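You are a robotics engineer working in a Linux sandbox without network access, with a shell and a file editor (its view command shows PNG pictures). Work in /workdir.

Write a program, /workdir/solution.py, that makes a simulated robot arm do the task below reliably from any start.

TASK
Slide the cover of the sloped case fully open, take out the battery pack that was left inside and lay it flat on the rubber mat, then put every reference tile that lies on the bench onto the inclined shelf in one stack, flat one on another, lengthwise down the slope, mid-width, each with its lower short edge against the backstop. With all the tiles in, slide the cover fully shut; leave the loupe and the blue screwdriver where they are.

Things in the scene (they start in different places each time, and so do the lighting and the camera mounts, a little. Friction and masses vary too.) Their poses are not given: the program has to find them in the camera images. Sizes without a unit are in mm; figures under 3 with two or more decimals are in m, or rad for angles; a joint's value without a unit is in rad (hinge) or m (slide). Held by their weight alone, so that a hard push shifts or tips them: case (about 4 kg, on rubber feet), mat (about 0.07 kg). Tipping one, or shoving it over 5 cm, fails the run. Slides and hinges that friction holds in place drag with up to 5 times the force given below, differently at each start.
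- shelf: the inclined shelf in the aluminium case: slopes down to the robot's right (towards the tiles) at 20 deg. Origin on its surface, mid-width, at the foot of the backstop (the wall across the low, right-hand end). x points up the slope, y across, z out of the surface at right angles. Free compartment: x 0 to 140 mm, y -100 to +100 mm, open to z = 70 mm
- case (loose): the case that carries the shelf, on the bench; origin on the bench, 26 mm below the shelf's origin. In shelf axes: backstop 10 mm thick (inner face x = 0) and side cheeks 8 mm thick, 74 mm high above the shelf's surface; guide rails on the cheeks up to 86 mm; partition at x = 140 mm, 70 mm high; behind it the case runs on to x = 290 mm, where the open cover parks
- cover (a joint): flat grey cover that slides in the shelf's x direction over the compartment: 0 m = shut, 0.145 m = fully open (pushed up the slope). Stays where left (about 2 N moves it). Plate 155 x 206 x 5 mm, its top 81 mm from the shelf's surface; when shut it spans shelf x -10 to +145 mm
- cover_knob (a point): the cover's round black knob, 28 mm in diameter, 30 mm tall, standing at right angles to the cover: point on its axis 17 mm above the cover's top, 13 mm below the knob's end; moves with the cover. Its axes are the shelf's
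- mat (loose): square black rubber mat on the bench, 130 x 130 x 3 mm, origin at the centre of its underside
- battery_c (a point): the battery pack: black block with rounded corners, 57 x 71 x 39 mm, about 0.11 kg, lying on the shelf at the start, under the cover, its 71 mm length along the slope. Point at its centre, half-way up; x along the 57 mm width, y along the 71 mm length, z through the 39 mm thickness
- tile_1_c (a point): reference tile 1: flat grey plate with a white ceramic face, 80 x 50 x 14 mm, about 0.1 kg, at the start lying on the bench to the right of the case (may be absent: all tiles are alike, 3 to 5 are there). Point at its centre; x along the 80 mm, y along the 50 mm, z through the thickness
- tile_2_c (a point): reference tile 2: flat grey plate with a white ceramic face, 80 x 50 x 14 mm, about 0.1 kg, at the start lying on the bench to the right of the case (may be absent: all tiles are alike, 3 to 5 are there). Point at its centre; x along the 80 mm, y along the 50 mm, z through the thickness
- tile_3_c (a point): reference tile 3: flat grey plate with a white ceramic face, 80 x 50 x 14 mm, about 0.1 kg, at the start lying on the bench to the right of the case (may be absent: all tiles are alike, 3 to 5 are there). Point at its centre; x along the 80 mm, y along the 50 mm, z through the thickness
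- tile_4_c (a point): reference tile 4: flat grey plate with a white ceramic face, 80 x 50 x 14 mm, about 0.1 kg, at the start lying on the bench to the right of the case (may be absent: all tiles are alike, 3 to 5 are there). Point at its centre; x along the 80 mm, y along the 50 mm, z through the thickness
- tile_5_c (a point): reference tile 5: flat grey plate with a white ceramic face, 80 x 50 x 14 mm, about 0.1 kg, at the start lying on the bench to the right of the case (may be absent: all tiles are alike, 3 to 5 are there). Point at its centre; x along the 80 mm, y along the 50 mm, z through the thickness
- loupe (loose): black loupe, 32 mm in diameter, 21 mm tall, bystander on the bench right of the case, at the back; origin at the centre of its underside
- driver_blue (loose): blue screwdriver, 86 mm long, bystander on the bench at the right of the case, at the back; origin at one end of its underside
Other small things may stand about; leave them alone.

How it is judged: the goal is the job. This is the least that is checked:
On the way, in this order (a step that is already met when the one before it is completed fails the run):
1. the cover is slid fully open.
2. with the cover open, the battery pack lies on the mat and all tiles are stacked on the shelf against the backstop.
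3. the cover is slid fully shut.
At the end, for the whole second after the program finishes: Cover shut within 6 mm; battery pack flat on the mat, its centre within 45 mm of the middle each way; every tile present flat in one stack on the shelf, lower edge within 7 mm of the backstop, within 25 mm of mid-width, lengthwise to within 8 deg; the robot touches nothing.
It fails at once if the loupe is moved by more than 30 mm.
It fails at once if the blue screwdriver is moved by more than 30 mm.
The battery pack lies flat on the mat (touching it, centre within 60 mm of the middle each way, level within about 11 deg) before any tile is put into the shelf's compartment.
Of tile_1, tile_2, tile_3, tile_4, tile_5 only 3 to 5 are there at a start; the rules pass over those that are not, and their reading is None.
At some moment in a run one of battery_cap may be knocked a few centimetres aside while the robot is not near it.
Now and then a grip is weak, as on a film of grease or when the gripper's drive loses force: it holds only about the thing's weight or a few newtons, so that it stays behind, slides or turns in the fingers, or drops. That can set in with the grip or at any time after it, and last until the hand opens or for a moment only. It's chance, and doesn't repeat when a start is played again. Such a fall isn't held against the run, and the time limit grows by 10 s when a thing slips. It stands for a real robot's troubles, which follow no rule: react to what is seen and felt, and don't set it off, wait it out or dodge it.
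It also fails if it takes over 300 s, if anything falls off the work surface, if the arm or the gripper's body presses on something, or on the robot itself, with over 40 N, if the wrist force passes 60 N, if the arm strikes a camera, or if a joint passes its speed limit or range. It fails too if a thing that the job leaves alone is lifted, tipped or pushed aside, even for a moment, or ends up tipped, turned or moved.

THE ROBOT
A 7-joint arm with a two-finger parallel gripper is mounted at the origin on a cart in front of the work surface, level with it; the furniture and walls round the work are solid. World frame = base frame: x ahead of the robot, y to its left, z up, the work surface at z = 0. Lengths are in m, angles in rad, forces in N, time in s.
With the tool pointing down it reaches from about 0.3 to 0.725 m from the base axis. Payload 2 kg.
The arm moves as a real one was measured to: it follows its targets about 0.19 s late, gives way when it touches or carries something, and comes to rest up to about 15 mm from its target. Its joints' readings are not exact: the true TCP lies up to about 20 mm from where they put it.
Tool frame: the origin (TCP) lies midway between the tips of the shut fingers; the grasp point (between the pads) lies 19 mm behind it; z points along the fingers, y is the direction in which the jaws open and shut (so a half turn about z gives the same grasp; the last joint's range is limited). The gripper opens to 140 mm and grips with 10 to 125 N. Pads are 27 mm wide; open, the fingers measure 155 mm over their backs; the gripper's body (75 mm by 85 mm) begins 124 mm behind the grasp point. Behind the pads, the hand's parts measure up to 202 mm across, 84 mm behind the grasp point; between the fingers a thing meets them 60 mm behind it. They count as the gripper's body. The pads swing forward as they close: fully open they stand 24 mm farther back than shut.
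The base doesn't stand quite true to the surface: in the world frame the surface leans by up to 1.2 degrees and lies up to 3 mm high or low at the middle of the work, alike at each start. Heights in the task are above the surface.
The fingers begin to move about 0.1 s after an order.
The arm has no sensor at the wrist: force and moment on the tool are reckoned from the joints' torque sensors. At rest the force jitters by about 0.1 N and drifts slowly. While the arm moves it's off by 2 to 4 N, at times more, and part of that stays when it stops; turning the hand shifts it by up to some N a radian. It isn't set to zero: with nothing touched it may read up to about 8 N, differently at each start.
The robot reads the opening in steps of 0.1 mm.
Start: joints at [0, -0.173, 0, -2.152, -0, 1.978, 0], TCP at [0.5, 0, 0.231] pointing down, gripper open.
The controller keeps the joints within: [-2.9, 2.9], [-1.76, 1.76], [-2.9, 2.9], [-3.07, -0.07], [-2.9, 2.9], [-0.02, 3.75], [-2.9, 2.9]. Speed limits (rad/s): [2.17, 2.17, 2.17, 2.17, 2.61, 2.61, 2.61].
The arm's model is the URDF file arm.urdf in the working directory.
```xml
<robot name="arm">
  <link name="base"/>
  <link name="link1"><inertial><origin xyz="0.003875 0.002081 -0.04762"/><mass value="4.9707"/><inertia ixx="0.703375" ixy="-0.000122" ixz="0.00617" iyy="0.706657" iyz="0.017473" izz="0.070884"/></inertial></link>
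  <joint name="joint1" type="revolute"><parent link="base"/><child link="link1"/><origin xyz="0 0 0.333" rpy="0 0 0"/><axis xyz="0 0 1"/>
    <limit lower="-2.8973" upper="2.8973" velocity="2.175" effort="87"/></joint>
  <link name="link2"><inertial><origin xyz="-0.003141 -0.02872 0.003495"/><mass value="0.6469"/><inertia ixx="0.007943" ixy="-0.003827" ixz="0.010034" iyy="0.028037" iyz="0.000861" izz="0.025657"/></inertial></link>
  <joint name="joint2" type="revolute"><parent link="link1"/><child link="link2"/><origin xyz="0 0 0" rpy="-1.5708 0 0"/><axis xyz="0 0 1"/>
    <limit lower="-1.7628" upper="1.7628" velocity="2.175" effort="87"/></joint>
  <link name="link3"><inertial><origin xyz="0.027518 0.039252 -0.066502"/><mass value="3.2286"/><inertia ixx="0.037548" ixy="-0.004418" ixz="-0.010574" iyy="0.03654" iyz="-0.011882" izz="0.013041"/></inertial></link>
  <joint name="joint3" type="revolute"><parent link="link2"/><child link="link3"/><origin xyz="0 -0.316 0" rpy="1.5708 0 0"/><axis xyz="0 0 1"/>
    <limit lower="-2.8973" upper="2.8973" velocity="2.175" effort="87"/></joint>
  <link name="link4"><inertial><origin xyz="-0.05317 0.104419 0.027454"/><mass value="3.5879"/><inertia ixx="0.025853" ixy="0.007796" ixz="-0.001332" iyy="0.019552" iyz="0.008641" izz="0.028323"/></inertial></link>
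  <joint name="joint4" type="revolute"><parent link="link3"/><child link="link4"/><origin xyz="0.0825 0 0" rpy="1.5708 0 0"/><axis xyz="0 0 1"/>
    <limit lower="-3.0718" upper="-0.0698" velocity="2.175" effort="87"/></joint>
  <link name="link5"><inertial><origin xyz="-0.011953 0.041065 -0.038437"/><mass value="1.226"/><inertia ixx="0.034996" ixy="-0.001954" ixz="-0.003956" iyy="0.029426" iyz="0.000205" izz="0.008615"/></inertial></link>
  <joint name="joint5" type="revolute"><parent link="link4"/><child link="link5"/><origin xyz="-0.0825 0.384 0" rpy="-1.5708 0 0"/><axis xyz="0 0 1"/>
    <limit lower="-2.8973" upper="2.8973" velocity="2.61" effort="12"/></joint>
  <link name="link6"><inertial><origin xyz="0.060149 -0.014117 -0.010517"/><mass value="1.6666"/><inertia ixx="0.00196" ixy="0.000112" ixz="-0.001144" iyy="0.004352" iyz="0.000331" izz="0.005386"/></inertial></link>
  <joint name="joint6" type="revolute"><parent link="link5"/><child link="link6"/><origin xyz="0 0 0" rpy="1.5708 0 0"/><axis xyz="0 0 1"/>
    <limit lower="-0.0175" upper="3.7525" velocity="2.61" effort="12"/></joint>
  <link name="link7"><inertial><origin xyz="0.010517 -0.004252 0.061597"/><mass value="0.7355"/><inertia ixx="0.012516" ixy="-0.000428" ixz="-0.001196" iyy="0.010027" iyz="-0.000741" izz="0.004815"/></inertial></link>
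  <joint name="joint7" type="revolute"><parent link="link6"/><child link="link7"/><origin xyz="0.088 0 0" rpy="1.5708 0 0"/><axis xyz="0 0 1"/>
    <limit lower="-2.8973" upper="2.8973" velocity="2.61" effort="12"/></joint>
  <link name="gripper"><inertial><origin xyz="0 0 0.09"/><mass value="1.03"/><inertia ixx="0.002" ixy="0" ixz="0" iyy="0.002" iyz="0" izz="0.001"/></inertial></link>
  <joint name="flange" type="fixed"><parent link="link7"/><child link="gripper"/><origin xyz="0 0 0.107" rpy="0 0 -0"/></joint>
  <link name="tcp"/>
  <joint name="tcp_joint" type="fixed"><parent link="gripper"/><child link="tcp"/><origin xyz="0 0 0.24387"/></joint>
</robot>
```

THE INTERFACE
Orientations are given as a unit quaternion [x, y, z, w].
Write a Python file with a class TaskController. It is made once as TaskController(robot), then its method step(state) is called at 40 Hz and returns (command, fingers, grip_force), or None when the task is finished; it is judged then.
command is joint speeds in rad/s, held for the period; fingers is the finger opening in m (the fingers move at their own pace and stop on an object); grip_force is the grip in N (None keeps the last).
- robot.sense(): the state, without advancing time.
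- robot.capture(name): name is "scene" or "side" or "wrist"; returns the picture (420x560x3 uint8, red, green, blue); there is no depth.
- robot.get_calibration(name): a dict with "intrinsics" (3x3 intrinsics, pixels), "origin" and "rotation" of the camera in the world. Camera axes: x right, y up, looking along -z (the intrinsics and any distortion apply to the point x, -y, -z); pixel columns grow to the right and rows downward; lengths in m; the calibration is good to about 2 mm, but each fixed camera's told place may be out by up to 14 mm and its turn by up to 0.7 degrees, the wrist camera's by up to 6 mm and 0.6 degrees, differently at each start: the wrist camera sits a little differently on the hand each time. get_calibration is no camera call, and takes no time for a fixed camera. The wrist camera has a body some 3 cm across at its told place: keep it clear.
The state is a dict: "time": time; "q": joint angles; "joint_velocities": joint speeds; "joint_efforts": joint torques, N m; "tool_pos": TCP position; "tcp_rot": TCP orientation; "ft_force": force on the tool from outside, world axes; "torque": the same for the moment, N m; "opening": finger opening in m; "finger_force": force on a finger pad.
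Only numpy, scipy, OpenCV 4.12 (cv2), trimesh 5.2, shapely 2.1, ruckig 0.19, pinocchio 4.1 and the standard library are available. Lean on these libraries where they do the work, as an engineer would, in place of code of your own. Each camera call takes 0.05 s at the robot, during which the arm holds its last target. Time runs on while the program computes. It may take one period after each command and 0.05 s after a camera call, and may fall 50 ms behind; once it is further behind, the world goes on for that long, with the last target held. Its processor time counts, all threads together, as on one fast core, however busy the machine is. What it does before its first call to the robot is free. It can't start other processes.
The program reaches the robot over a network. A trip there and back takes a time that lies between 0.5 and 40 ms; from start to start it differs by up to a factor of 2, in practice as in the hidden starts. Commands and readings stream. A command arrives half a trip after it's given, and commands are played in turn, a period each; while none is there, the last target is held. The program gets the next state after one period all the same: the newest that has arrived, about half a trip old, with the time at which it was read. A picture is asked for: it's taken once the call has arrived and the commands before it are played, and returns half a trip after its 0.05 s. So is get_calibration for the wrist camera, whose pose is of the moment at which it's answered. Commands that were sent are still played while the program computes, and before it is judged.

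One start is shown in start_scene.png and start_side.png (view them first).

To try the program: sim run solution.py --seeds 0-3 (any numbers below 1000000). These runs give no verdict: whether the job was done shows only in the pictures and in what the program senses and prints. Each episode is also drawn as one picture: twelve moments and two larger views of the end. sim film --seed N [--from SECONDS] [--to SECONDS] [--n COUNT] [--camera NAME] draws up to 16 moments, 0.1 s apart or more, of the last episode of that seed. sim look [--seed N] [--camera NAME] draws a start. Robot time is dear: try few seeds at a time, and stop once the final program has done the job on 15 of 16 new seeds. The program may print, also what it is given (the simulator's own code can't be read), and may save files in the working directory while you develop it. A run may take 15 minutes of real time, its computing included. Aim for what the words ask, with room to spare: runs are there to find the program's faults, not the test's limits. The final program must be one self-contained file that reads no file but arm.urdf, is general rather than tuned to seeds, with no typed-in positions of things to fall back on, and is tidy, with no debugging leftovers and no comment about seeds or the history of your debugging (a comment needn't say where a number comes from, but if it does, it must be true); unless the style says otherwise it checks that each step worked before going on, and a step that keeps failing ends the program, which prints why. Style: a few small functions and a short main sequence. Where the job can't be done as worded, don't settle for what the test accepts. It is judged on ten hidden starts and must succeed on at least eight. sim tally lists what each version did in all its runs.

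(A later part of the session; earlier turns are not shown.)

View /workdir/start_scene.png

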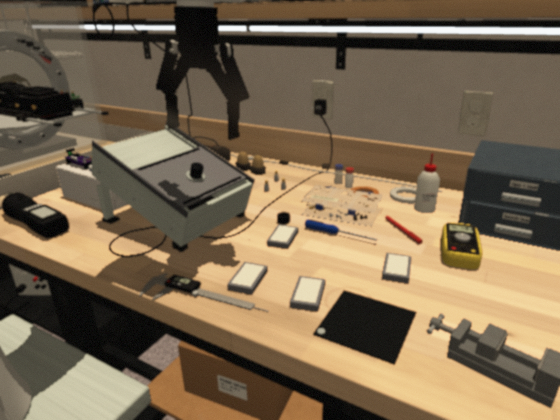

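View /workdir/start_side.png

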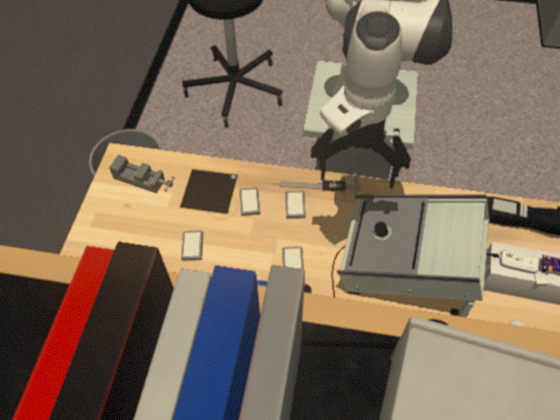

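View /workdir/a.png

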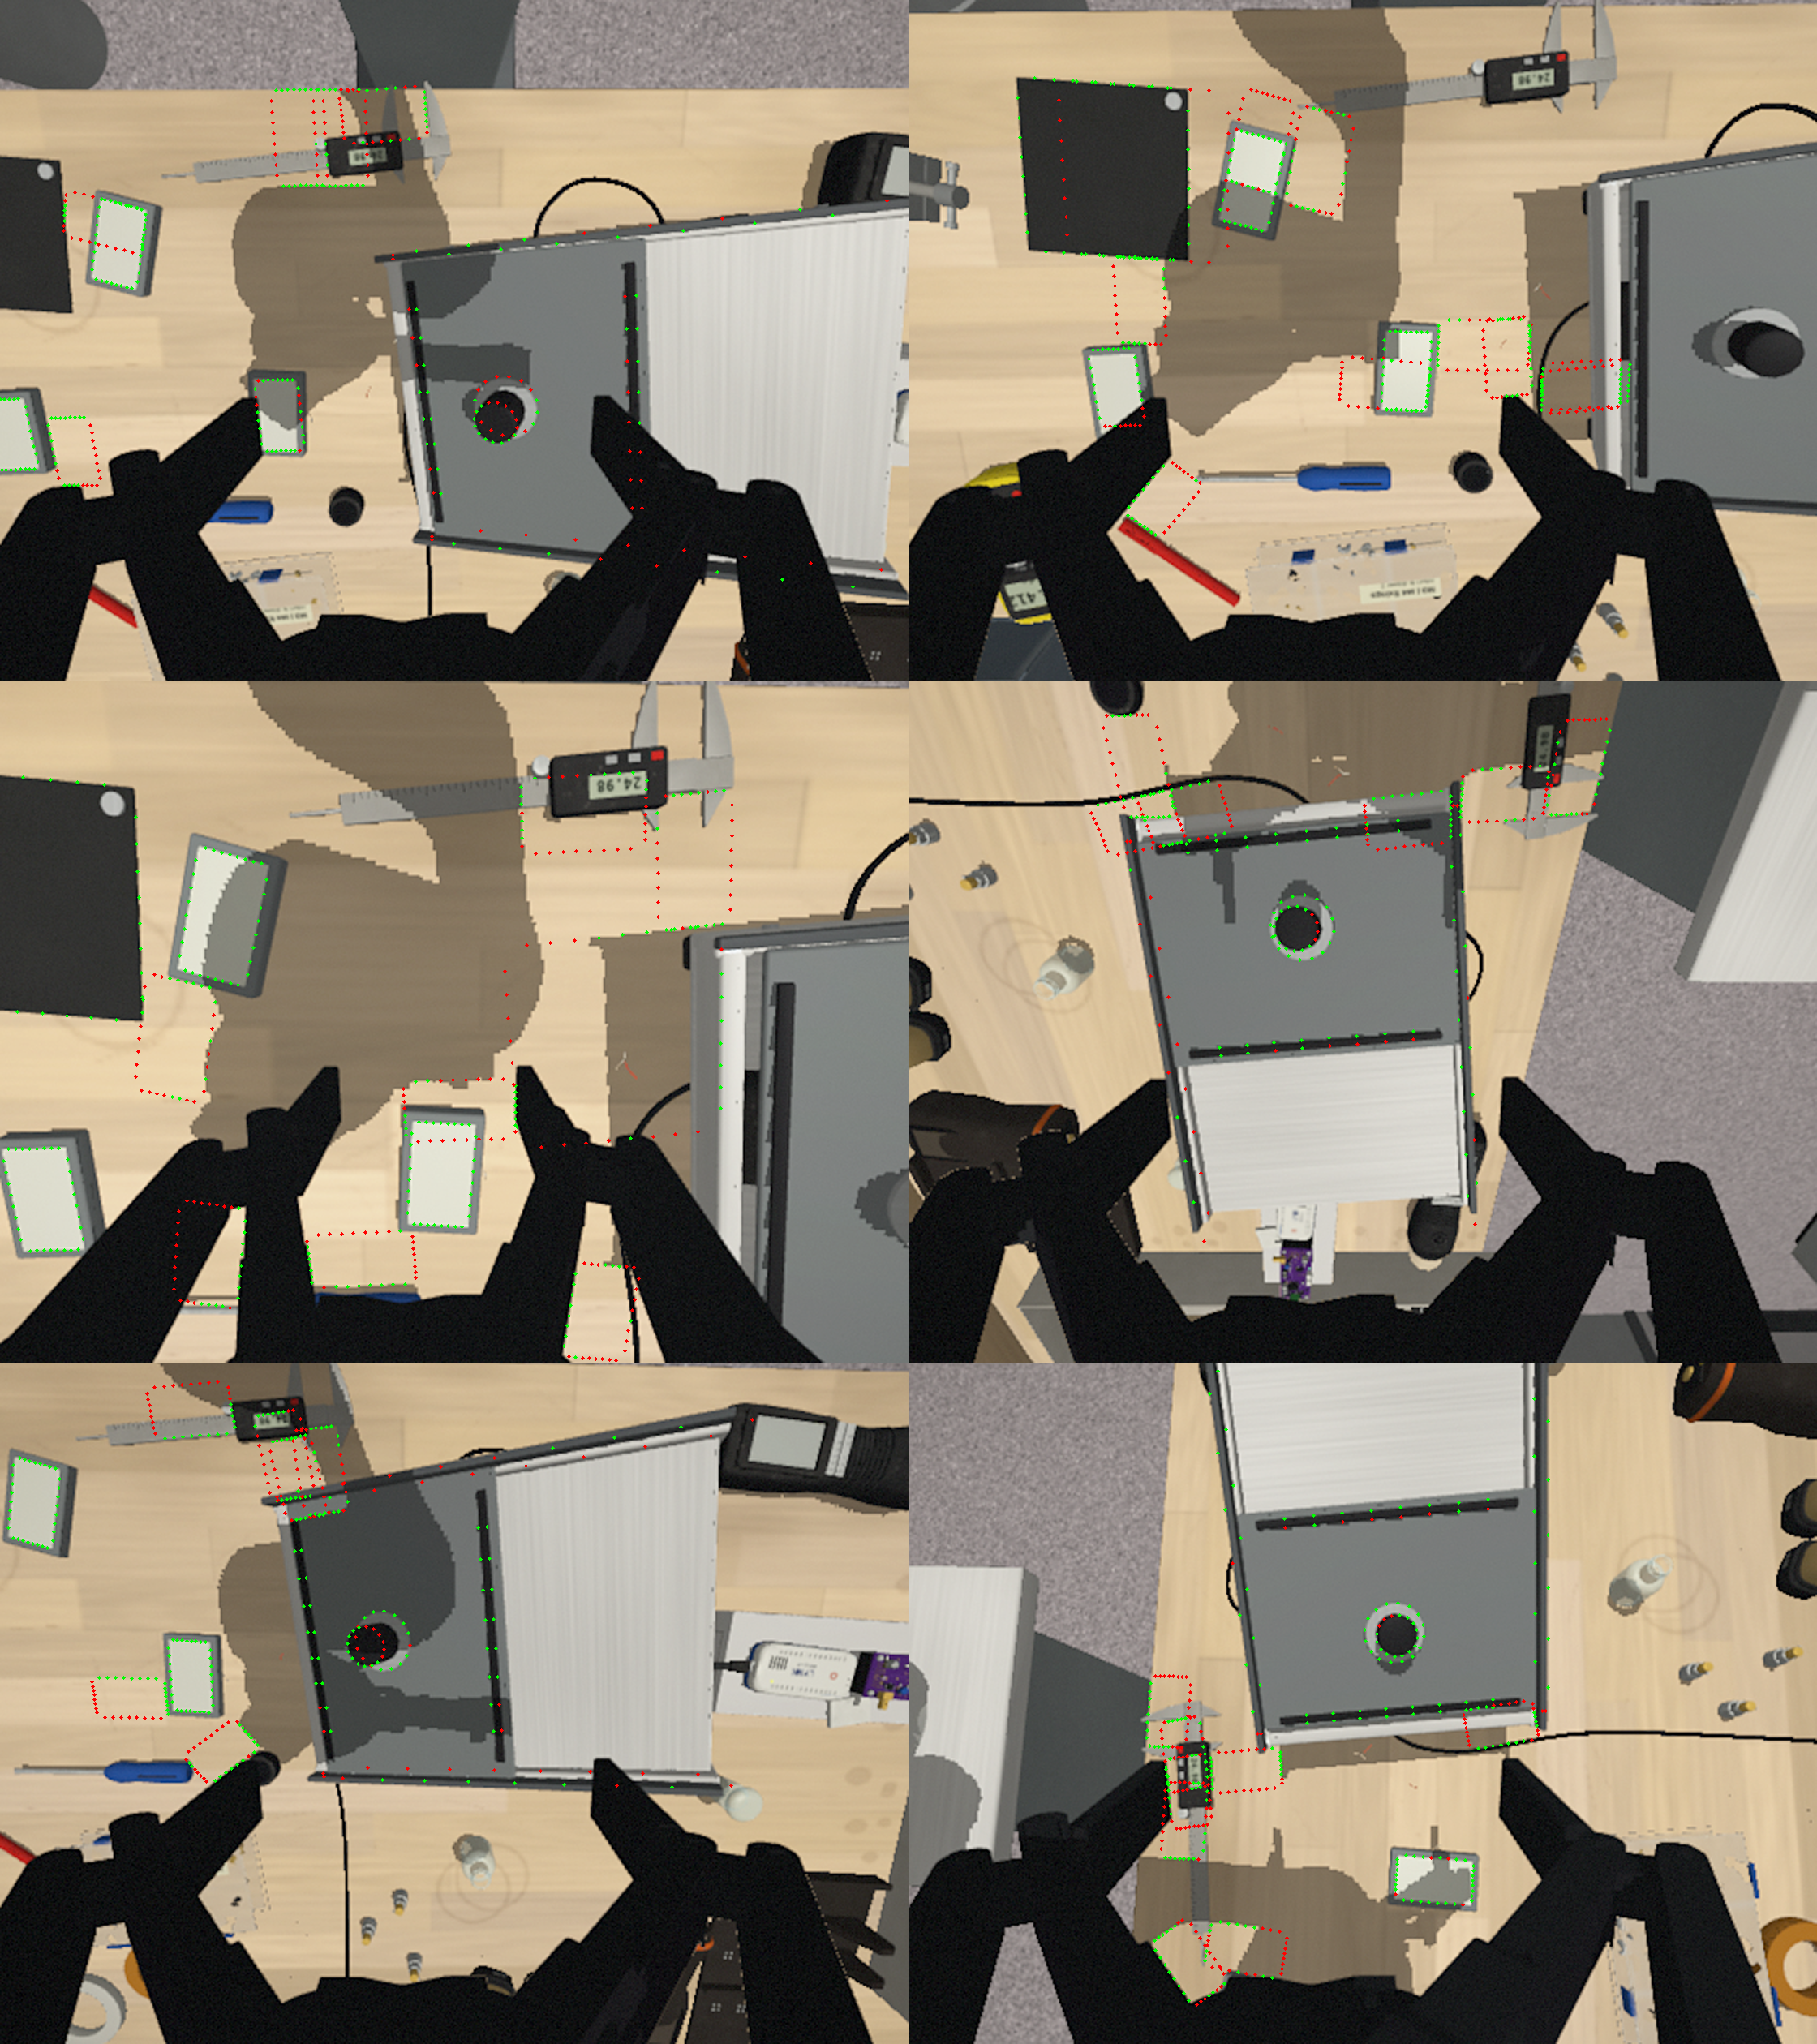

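```bash
cd /workdir; head -10 t.py | grep -v '^for i in (2,7' > t0.py; cat t0.py > t.py; cat >> t.py <<'E'
m=cal(v[3][1])
np.set_printoptions(precision=2)
def offs(V,mod,T,n):
    px,nn,o,vis=V.match(mod,T,3); z=(inv(V.camera)@T@np.r_[mod[:,0].mean(0),1])[2]; o=np.where(np.isfinite(o),o,np.nan)*z/K[0,0]*1000
    return np.array([np.nanmedian(a) if np.isfinite(a).any() else np.nan for a in np.split(o,n)])
for i in (3,4,5):
    V=View(v[i][1],K,H[i]@m)
    for s,T in V.find(np.r_[FACE_EDGES,PLATE_EDGES],pose(.5,-.25),(.2,.25),[pose(yaw=a) for a in range(-90,90,9)],.5,20):
        s2,T2=V.fit(PLATE_EDGES,T); print(i,round(s,2),fmt(T),round(s2,2),fmt(T2),offs(V,FACE_EDGES,T2,4))
for i in (7,9,10):
    V=View(v[i][1],K,H[i]@m)
    s,T=V.find(np.r_[CASE_EDGES[::2],COVER_EDGES],pose(.53,0.03,.026),(.1,.1),[pose(pitch=-20,yaw=a) for a in range(66,115,3)],.3)[0]
    print(fmt(T),offs(V,COVER_EDGES,T,8),offs(V,CASE_EDGES,T,[16,32,35,38,54,70,73]))
for f in (6,8,12,22):
    g=cv2.imread(f'pics/look_{f}.png').astype('f4'); g=g[...,1]+g[...,2]-g[...,0]; g=cv2.blur(g,(15,1)); d=np.diff(g[40:65],axis=0).clip(0)**3; y=(d*np.arange(24)[:,None]).sum(0)/d.sum(0); print(y[10::40])
cv2.imwrite('a.png',np.hstack([cv2.resize(v[4][1][250:350,230:310,::-1],None,fx=9,fy=9,interpolation=0),cv2.resize(v[10][1][150:250,200:330,::-1],None,fx=9,fy=9,interpolation=0)]))
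E
python t.py
```

View /workdir/a.png

```text
fing 0.92 [ 3.1  3.1  2.8 -0.  -0.1  0.4]
3 0.98 [ 423.6 -272.5    0.     0.5    0.1  -15.3] 1.0 [ 424.2 -271.4    5.4    0.4    0.1  -15.2] [0.95 1.01 0.91 1.03]
3 0.91 [ 578.6 -150.9    1.5   -0.3    0.3   -3.1] 0.97 [ 577.2 -151.6    6.1   -0.5    0.3   -3.4] [0.51 0.84 1.35 0.36]
3 0.66 [ 595.9 -399.9   -1.1    0.2    0.3    1.5] 0.66 [ 595.3 -400.1   -1.5    0.1    0.1    1.6] [ 0.16  1.28  0.1  -4.1 ]
4 0.98 [ 424.8 -269.1    1.5    1.1   -0.3  -15. ] 1.0 [ 424.8 -267.7    4.7    1.5   -0.6  -14.9] [0.42 0.93 0.7  0.38]
4 0.86 [ 598.2 -394.4    4.7    0.6   -0.6    1.9] 0.84 [ 597.  -393.2    6.     0.8   -1.2    2.9] [ 0.05  0.94  0.18 -0.07]
4 0.86 [ 578.7 -146.2    5.4    0.     0.4   -2.8] 0.94 [ 576.6 -146.3    8.8    0.1    0.9   -2.7] [0.64 0.69 1.41 0.06]
5 0.94 [ 424.4 -268.5   -0.2    0.5   -0.6  -15.3] 0.94 [ 425.6 -268.1    6.     0.6   -0.7  -15.6] [0.85 0.78 1.37 1.31]
5 0.92 [ 579.2 -147.     3.8   -0.3    0.5   -3. ] 1.0 [ 577.9 -148.4    9.2   -0.4    0.4   -3.7] [0.23 1.16 1.75 0.67]
5 0.52 [ 594.5 -392.3    7.5    0.1    0.3    1.2] 0.53 [ 593.6 -391.1   10.6    0.1    0.3    1.2] [0.09 1.08  nan 0.63]
[538.4  22.2  37.2  -0.6 -18.9  96.2] [ 0.24  0.21  0.55  1.14  0.74 -0.14 -0.56  1.39] [ 0.28 -0.02   nan   nan -0.38 -2.92   nan   nan]
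[539.3  17.   33.3   0.7 -17.4  95.3] [ 0.93  0.47  0.25  1.06  0.3   0.08 -0.05  0.19] [ 0.34 -0.77   nan -3.19  0.01  2.68   nan -1.64]
[534.5  19.   35.5  -0.9 -19.5  95.8] [ 0.11  0.2   1.43 -0.05  0.77  0.15  0.12  0.66] [ 0.16 -0.15   nan   nan -0.13 -0.5    nan   nan]
[13.99 14.08  7.94 14.28 14.34 14.5  14.54 14.74 15.16 15.2  15.22 15.29 15.34 15.35]
[13.13 13.04 13.12 13.02 12.17 12.11 12.03 11.78 11.15 11.12 11.07 10.98 10.17 10.1 ]
[12.11 12.06 12.08 12.05 12.02 11.19 11.08 11.1  11.42 11.23 11.11 11.08 11.04 10.99]
[16.54 16.33 16.44 16.51 16.44 16.39 16.   15.92 16.17 16.08 15.96 15.85 15.73 15.39]
```

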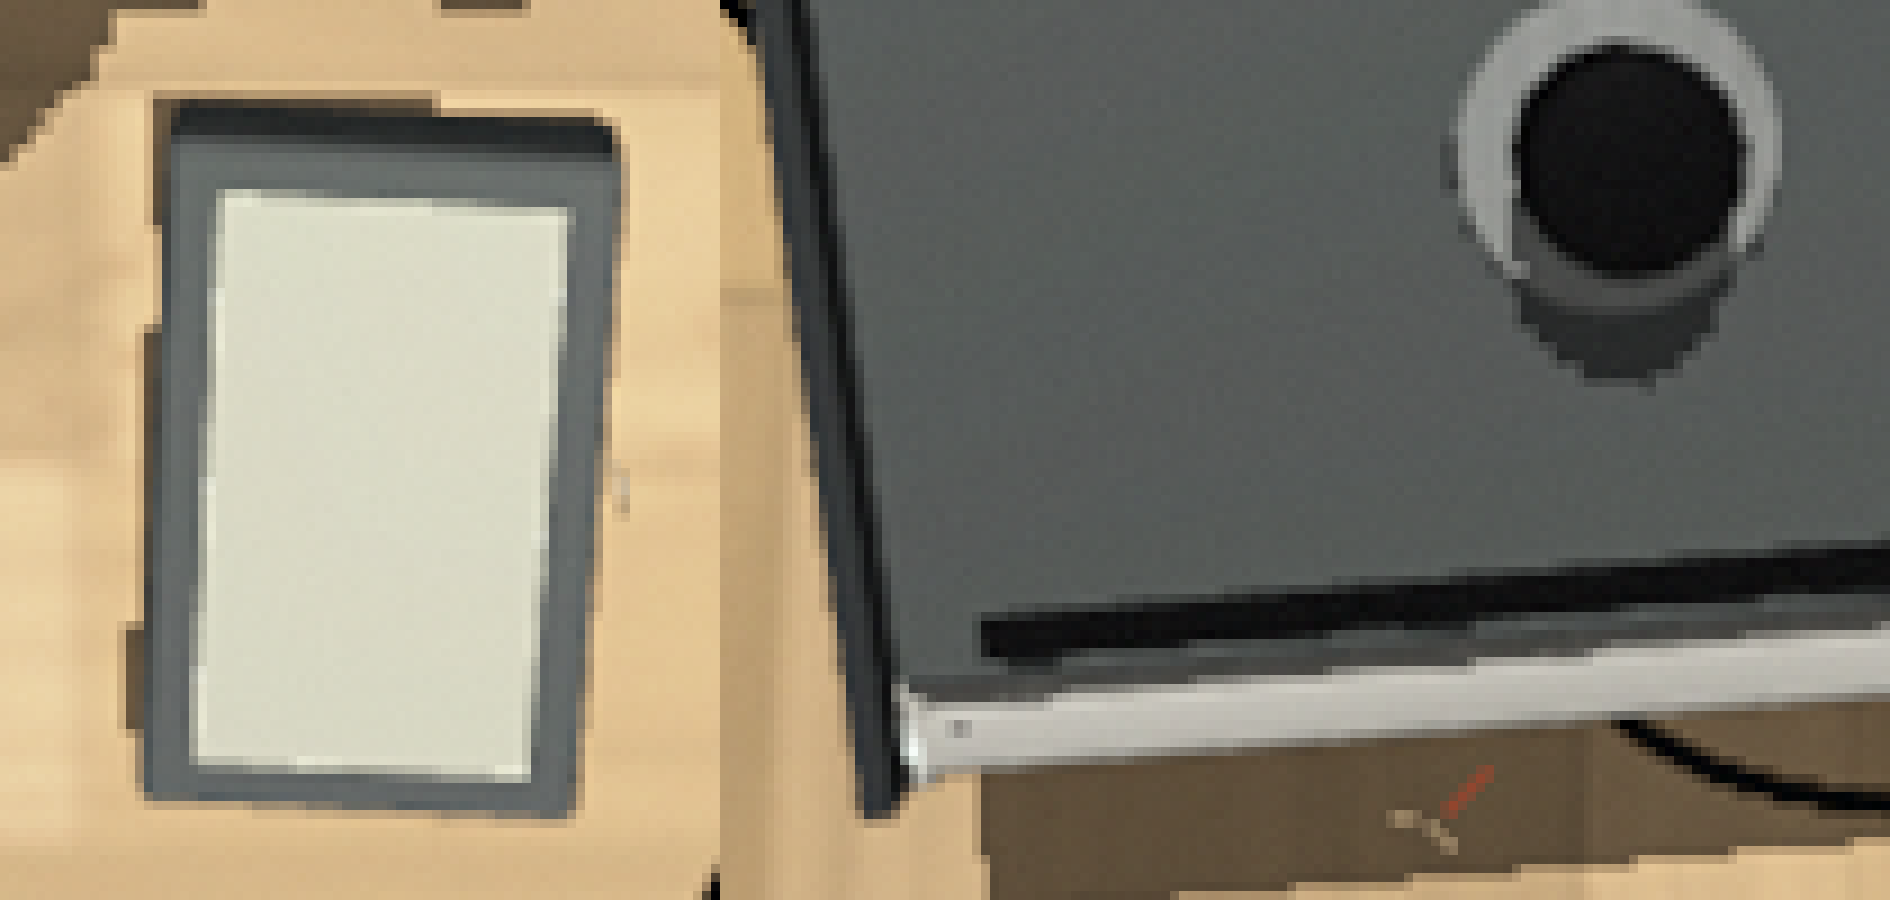

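```bash
cd /workdir; cat t0.py > t.py; cat >> t.py <<'E'
def ray(i,u,w):
    c=v[i][2]; T=mk(c['origin'],c['rotation'])@DOWN; return T[:3,3],T[:3,:3]@inv(c['intrinsics'])@[u,w,1]
np.set_printoptions(precision=3)
for i,u,w in ((1,20,250),(1,400,305),(1,130,245),(0,450,15),(0,450,30),(0,450,50)):
    o,d=ray(i,u,w)
    print(i,u,w,[o+d*(x-o[0])/d[0] for x in (.75,.85,.95)])
E
python t.py
python - <<'E'
s=open('p1.py').read()
s=s.replace('''FACE_EDGES = polygon(corners(0.070, 0.040, TILE[2]), 8)
PLATE_EDGES = dark_box(TILE, 8)
''','''FACE_EDGES = polygon(corners(0.069, 0.039, TILE[2]), 8)
PLATE_EDGES = dark_box(TILE, 6)
TILE_EDGES = np.concatenate([FACE_EDGES, dark_box(TILE, 3)])
''')
a=s.index('CASE_EDGES ='); b=s.index('FINGER_EDGES =')
s=s[:a]+'''CASE_EDGES = mirrored(  # the rails and their ends
    line((-0.012, 0.109, 0.086), (0.290, 0.109, 0.086), 16),
    line((0.290, 0.104, 0.074), (-0.012, 0.104, 0.074), 8),
    line((-0.012, 0.105, 0.086), (-0.012, 0.108, 0.086), 5),
    line((0.290, 0.108, 0.086), (0.290, 0.105, 0.086), 5))
COVER_EDGES = np.concatenate([  # the rails beside it, its two ribs, the knob and its collar
    mirrored(line((-0.010, 0.109, 0.086), (0.145, 0.109, 0.086), 10)),
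    *(line((x - s * 0.0033, -s * 0.09, 0.082), (x - s * 0.0033, s * 0.09, 0.082), 8)
      for x in (-0.0025, 0.1375) for s in (1, -1)),
    polygon(circle(KNOB_X, 0.082, 0.022), 1),
    polygon(circle(KNOB_X, COVER_TOP + 0.030, 0.0145)[::-1], 1)])
'''+s[b:]
open('p1.py','w').write(s)
E
cat > p2.py <<'E'
# --------------------------------------------------------------------- motion

class Arm:
    """Cartesian moves that stop on contact, the gripper and the wrist camera."""

    # The joint controller's springs and dampers (at the flange, in the joints) and the friction.
    SPRING = np.diag([400] * 3 + [15] * 3), np.diag([40, 30, 50, 25, 35, 25, 10])
    DAMPER = np.diag([37] * 3 + [2] * 3), np.diag([5.5, 7.3, 6.1, 5.1, 3.7, 1.9, 1.3])
    FRICTION = np.array([0.55, 0.7, 0.4, 0.6, 0.6, 0.55, 0.25])

    def __init__(self, robot):
        self.model = pin.buildModelFromUrdf("arm.urdf")
        self.data = self.model.createData()
        self.robot, self.state = robot, robot.sense()
        self.target = np.array(self.state["q"])
        self.plan = deque([self.target] * 5, 5)  # planned joints; the oldest is due now
        self.trim, self.opening = np.zeros(7), 0.14
        self.force = np.array(self.state["ft_force"])
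        told, camera = robot.get_calibration("wrist"), np.eye(4)
        camera[:3] = np.c_[Rotation.from_quat(told["rotation"]).as_matrix(), told["origin"]]
        self.intrinsics, self.mount = np.float32(told["intrinsics"]), inv(self.hand) @ camera @ DOWN

    def update(self, state):
        self.state = state
        self.force = 0.6 * self.force + 0.4 * np.array(state["ft_force"])

    def kinematics(self, q, name="tcp"):
        frame = self.model.getFrameId(name)
        J = pin.computeFrameJacobian(self.model, self.data, q, frame, pin.LOCAL_WORLD_ALIGNED)
        pin.framesForwardKinematics(self.model, self.data, q)
        return self.data.oMf[frame].homogeneous, J

    @property
    def hand(self):
        return self.kinematics(np.array(self.state["q"]))[0]

    def command(self, goal=None, soft=False):
        """Joint speeds for one period, making up for lag and friction; soft: yield to contact."""
        q = self.plan[-1]
        for _ in range(0 if goal is None else 2):
            T, J = self.kinematics(q)
            elbow_up = -0.005 * q * (np.arange(7) == 2)
            q = q + elbow_up + np.linalg.pinv(J) @ (gap(T, goal) - J @ elbow_up)
        speed = (q - self.plan[-1]) / DT
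        self.plan.append(q)
        error = self.plan[0] - self.state["q"]
        if not soft:
            self.trim = np.clip(self.trim + 1.2 * DT * error, -0.03, 0.03)
        J = self.kinematics(q, "gripper")[1]
        spring, damper = (J.T @ flange @ J + joint for flange, joint in (self.SPRING, self.DAMPER))
        drag = damper @ speed + self.FRICTION * np.tanh((speed + 3 * error) / 0.01)
        wanted = np.clip(q + 0.8 * error + self.trim + np.linalg.solve(spring, drag),
                         self.model.lowerPositionLimit + 0.05, self.model.upperPositionLimit - 0.05)
        command = np.clip((wanted - self.target) / DT, -1.8, 1.8)
        self.target = self.target + command * DT
        return command

    def hold(self, seconds, soft=False):
        for _ in range(round(seconds / DT)):
            yield self.command(soft=soft)

    def relax(self):
        """Plan on from where the arm is, which takes the load off a contact."""
        self.plan.extend([np.array(self.state["q"])] * len(self.plan))

    def move(self, *goals, speed=0.22, touch=None):
        """Pass through the goals. True if stopped on the way by `touch` N against the motion."""
        start, tare = self.kinematics(self.plan[-1])[0], self.force
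        steps = [gap(a, b) for a, b in zip((start, *goals), goals)]
        times = np.array([0.45 + max(norm(s[:3]) / speed, norm(s[3:]) / 0.9) for s in steps])
        ends = np.cumsum(times - 0.4) + 0.4
        for t in np.arange(DT, ends[-1] + DT, DT):
            T = start
            for step, u in zip(steps, np.clip(1 + (t - ends) / times, 0, 1)):
                T = moved(T, step * (1 - np.cos(np.pi * u)) / 2)
            yield self.command(T, soft=touch is not None)
            if touch and (tare - self.force) @ steps[-1][:3] > touch * norm(steps[-1][:3]):
                self.relax()
                return True
            if norm(self.force - tare) > 32:
                raise Failure("the arm ran into something")
        return False

    def feel(self, direction, distance, force=6):
        """Creep along a direction; True on contact."""
        goal = moved(self.kinematics(self.plan[-1])[0], np.r_[distance * direction, 0, 0, 0])
        return (yield from self.move(goal, speed=0.02, touch=force))

    def grip(self, opening):
        """Move the fingers until they stand still; returns their opening."""
        self.opening, last = opening, np.inf
        yield from self.hold(0.2, soft=True)
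        while abs(self.state["opening"] - last) > 0.0005:
            last = self.state["opening"]
            yield from self.hold(0.125, soft=True)
        self.relax()
        return self.state["opening"]

    def look(self, *goals):
        """Move through the goals, if any, come to rest and take a wrist picture."""
        if goals:
            yield from self.move(*goals)
        yield from self.hold(0.35)
        picture = self.robot.capture("wrist")
        self.state = self.robot.sense()
        return View(picture, self.intrinsics, self.hand @ self.mount)


E
cat > p4.py <<'E'
class TaskController:
    def __init__(self, robot):
        self.arm = Arm(robot)
        self.job = main(self.arm)

    def step(self, state):
        self.arm.update(state)
        try:
            return next(self.job), self.arm.opening, GRIP_FORCE
        except StopIteration:
            print("Finished.")
        except Failure as why:
            print(f"Stopped: {why}.")
        return None
E
cat > hooks.py <<'E'


import pickle as _pk, time as _tm, traceback as _tb, sys as _sys
np.set_printoptions(linewidth=200,suppress=True,precision=1)
def fmt(T): return np.r_[T[:3,3]*1000,Rotation.from_matrix(T[:3,:3]).as_euler('xyz',degrees=True)].round(1)
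_R=dict(log=[],views=[],ev=[]); _now=[0]
_vi=View.__init__
def _init(s,p,K,c): _vi(s,p,K,c); s.i=len(_R['views']); _R['views'].append((p,K,c,_now[0],[]))
View.__init__=_init
_vf=View.find
def _find(s,m,*a,**k):
    r=_vf(s,m,*a,**k); _R['views'][s.i][4].append((m,r,a,k)); _R['ev'].append(f"{_now[0]:.1f} v{s.i} {_sys._getframe(1).f_code.co_name} find{len(m)} "+'; '.join(f'{x:.2f} {fmt(T)}' for x,T in r)); return r
View.find=_find
_mv=Arm.move
def _move(s,*g,**k):
    f=s.force; r=yield from _mv(s,*g,**k)
    if k.get('touch'): _R['ev'].append(f"{_now[0]:.1f}    touch{k['touch']} {r} {fmt(s.hand@DOWN)} left {gap(s.hand,g[-1])[:3]*1000} dF {s.force-f} op {s.state['opening']*1000:.1f} ff {s.state['finger_force']:.0f}")
    return r
Arm.move=_move
_st=TaskController.step
def _step(s,st):
    _now[0]=st['time']
    try: r=_st(s,st)
    except Exception: print(_tb.format_exc()); r=None
    _R['log'].append((dict(st),s.arm.plan[0],s.arm.opening))
    if r is None:
        n='d/r%06d.pk'%(_tm.time()*10%1e6); _pk.dump(_R,open(n,'wb')); print(n)
    return r
TaskController.step=_step
E
cat > p3.py <<'E'
GRIP_FORCE=40
def turns(a,b,s,**k): return [pose(yaw=y,**k) for y in np.arange(a,b+.1,s)]
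ACROSS=pose(yaw=-90)@DOWN
ALONG=pose(yaw=180)@DOWN
def see_case(arm,shelf):
    view=yield from arm.look(shelf@pose(.13,-.08,.19)@ACROSS)
    cover=view.find(COVER_EDGES,shelf@pose(.07),(.11,.02),turns(-4,4,2),.4)[0][1]
    case=view.find(CASE_EDGES,cover@pose(-.07),(.09,0),[pose()],.3,height=.001,tilt=.002)[0][1]
    x=(inv(case)@cover)[0,3]; print('cover',x,fmt(inv(case)@cover))
    return cover@pose(-x),x
def main(arm):
    view=yield from arm.look()
    f=view.find(FINGER_EDGES,arm.hand@DOWN,(.012,.012),[pose()],.5,tilt=.005)[0][1]
    arm.mount=DOWN@inv(f)@view.camera; view.camera=arm.hand@arm.mount
    shelf=view.find(COVER_EDGES,pose(.52,0.02,.026),(.14,.14),turns(66,114,3,pitch=-20),.35)[0][1]
    shelf,x=yield from see_case(arm,shelf)
    arm.opening=.07
    knob=lambda x,z=0:shelf@pose(KNOB_X+x,0,COVER_TOP+.008+z)@ACROSS
    yield from arm.move(knob(x,.04))
    yield from arm.move(knob(x),speed=.08,touch=12)
    print((yield from arm.grip(0)))
    d=shelf[:3,0]
    yield from arm.move(moved(arm.hand,np.r_[d*(.14-x),0,0,0]),speed=.07,touch=22)
    yield from arm.feel(d,.04,7)
    yield from arm.grip(.07)
    yield from arm.move(arm.hand@pose(z=-.04)); arm.opening=.14
    shelf,x=yield from see_case(arm,shelf)
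    arm.opening=.09
    view=yield from arm.look(shelf@pose(0,0,.13)@ALONG)
    b=view.find(BATTERY_EDGES,shelf@pose(.07),(.04,.07),turns(-30,30,6),.5)[0][1]
    l=inv(shelf)@b; print('bat',fmt(l))
    g=shelf@pose(l[0,3],l[1,3],.015,yaw=yaw_of(l))
    yield from arm.look(g@pose(z=.06)@ALONG)
    yield from arm.move(g@ALONG,speed=.08,touch=10)
    print((yield from arm.grip(0)))
    view=yield from arm.look(g@pose(z=.1)@ALONG)
    view=yield from arm.look(pose(.52,-.3,.15)@DOWN)
    mat=view.find(MAT_EDGES,pose(.45,-.38),(.1,.1),turns(-45,45,5),.6)[0][1]
    tiles=view.find(TILE_EDGES,pose(.5,-.25),(.15,.2),turns(-30,30,6),.7,20)
    g=pose(*mat[:3,3])
    yield from arm.move(g@pose(z=.06)@DOWN,g@pose(z=.027)@DOWN)
    yield from arm.feel(np.array([0,0,-1]),.03)
    yield from arm.grip(.09)
    yield from arm.look(g@pose(z=.08)@DOWN)
    yield from arm.look(g@pose(.06,z=.12)@DOWN)
    arm.opening=.14
    yield from arm.look(pose(.58,-.25,.26)@DOWN)
    for n,(_,t) in enumerate(tiles[:2]):
        arm.opening=.074
        view=yield from arm.look(pose(*t[:2,3],.06,yaw=yaw_of(t))@DOWN)
        t=view.find(TILE_EDGES,t,(.02,.02),turns(-6,6,6),.7)[0][1]
        g=pose(*t[:3,3],yaw=yaw_of(t))
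        yield from arm.move(g@pose(z=.008)@DOWN,speed=.08,touch=10)
        yield from arm.feel(np.array([0,0,-1]),.03)
        yield from arm.move(arm.hand@pose(z=-.006))
        print((yield from arm.grip(0)))
        view=yield from arm.look(arm.hand@pose(z=-.04))
        t=view.find(TILE_EDGES,arm.hand@DOWN,(.02,0),[pose()],.5,tilt=.2)[0][1]; print('inhand',fmt(inv(arm.hand@DOWN)@t))
        view=yield from arm.look(shelf@pose(-.08,0,.11)@ALONG,shelf@pose(.055,0,.1)@ALONG)
        t=view.find(TILE_EDGES,arm.hand@DOWN,(.02,0),[pose()],.5,tilt=.2)[0][1]; print('inhand',fmt(inv(arm.hand@DOWN)@t))
        yield from arm.move(shelf@pose(.052,0,.014*n+.01)@ALONG,speed=.1,touch=10)
        yield from arm.feel(-shelf[:3,0],.03,5); print(fmt(inv(shelf)@arm.hand@inv(ALONG)))
        yield from arm.move(arm.hand@pose(-.001))
        yield from arm.feel(-shelf[:3,2],.03,7); print(fmt(inv(shelf)@arm.hand@inv(ALONG)))
        yield from arm.grip(.074)
        view=yield from arm.look(shelf@pose(.04,0,.1)@ALONG,shelf@pose(0,0,.13)@ALONG)
        for s,t in view.find(TILE_EDGES,shelf@pose(.07,0,.014*n),(.05,.07),turns(-30,30,6),.5): print('placed',s,fmt(inv(shelf)@t))


E
cat > show.py <<'E'
import sys,pickle
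from p1 import *
from viz import *
R=pickle.load(open(sys.argv[1],'rb'))
if len(sys.argv)==2: print('\n'.join(R['ev']))
else:
    idx=range(len(R['views'])) if sys.argv[2]=='all' else eval(sys.argv[2]); ims=[]; s=2 if len(idx)<=4 else 1
    for i in idx:
        p,K,c,t,fs=R['views'][i]; V=View(p,K,c); b=big(p,s)
        for m,r,*_ in fs:
            for _,T in r: draw(b,V,m,T,s)
        cv2.putText(b,f'v{i} {t:.1f}',(5,20),0,.6,(0,255,255),2); ims.append(b)
    mont(sys.argv[3] if len(sys.argv)>3 else 'a.png',ims,2 if s==2 else 3 if len(idx)<=12 else 4)
E
cat p1.py p2.py p3.py p4.py hooks.py > dev.py
```

```text
1 20 250 [array([ 0.75 , -0.682,  0.164]), array([ 0.85 , -0.55 ,  0.378]), array([ 0.95 , -0.418,  0.591])]
1 400 305 [array([0.75 , 0.118, 0.221]), array([0.85 , 0.085, 0.423]), array([0.95 , 0.052, 0.625])]
1 130 245 [array([ 0.75 , -0.412,  0.273]), array([ 0.85 , -0.336,  0.464]), array([ 0.95 , -0.259,  0.656])]
0 450 15 [array([ 0.75 , -0.411,  0.435]), array([ 0.85 , -0.397,  0.431]), array([ 0.95 , -0.382,  0.428])]
0 450 30 [array([ 0.75 , -0.414,  0.409]), array([ 0.85 , -0.4  ,  0.403]), array([ 0.95 , -0.386,  0.396])]
0 450 50 [array([ 0.75 , -0.418,  0.374]), array([ 0.85 , -0.404,  0.364]), array([ 0.95 , -0.39 ,  0.354])]
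```

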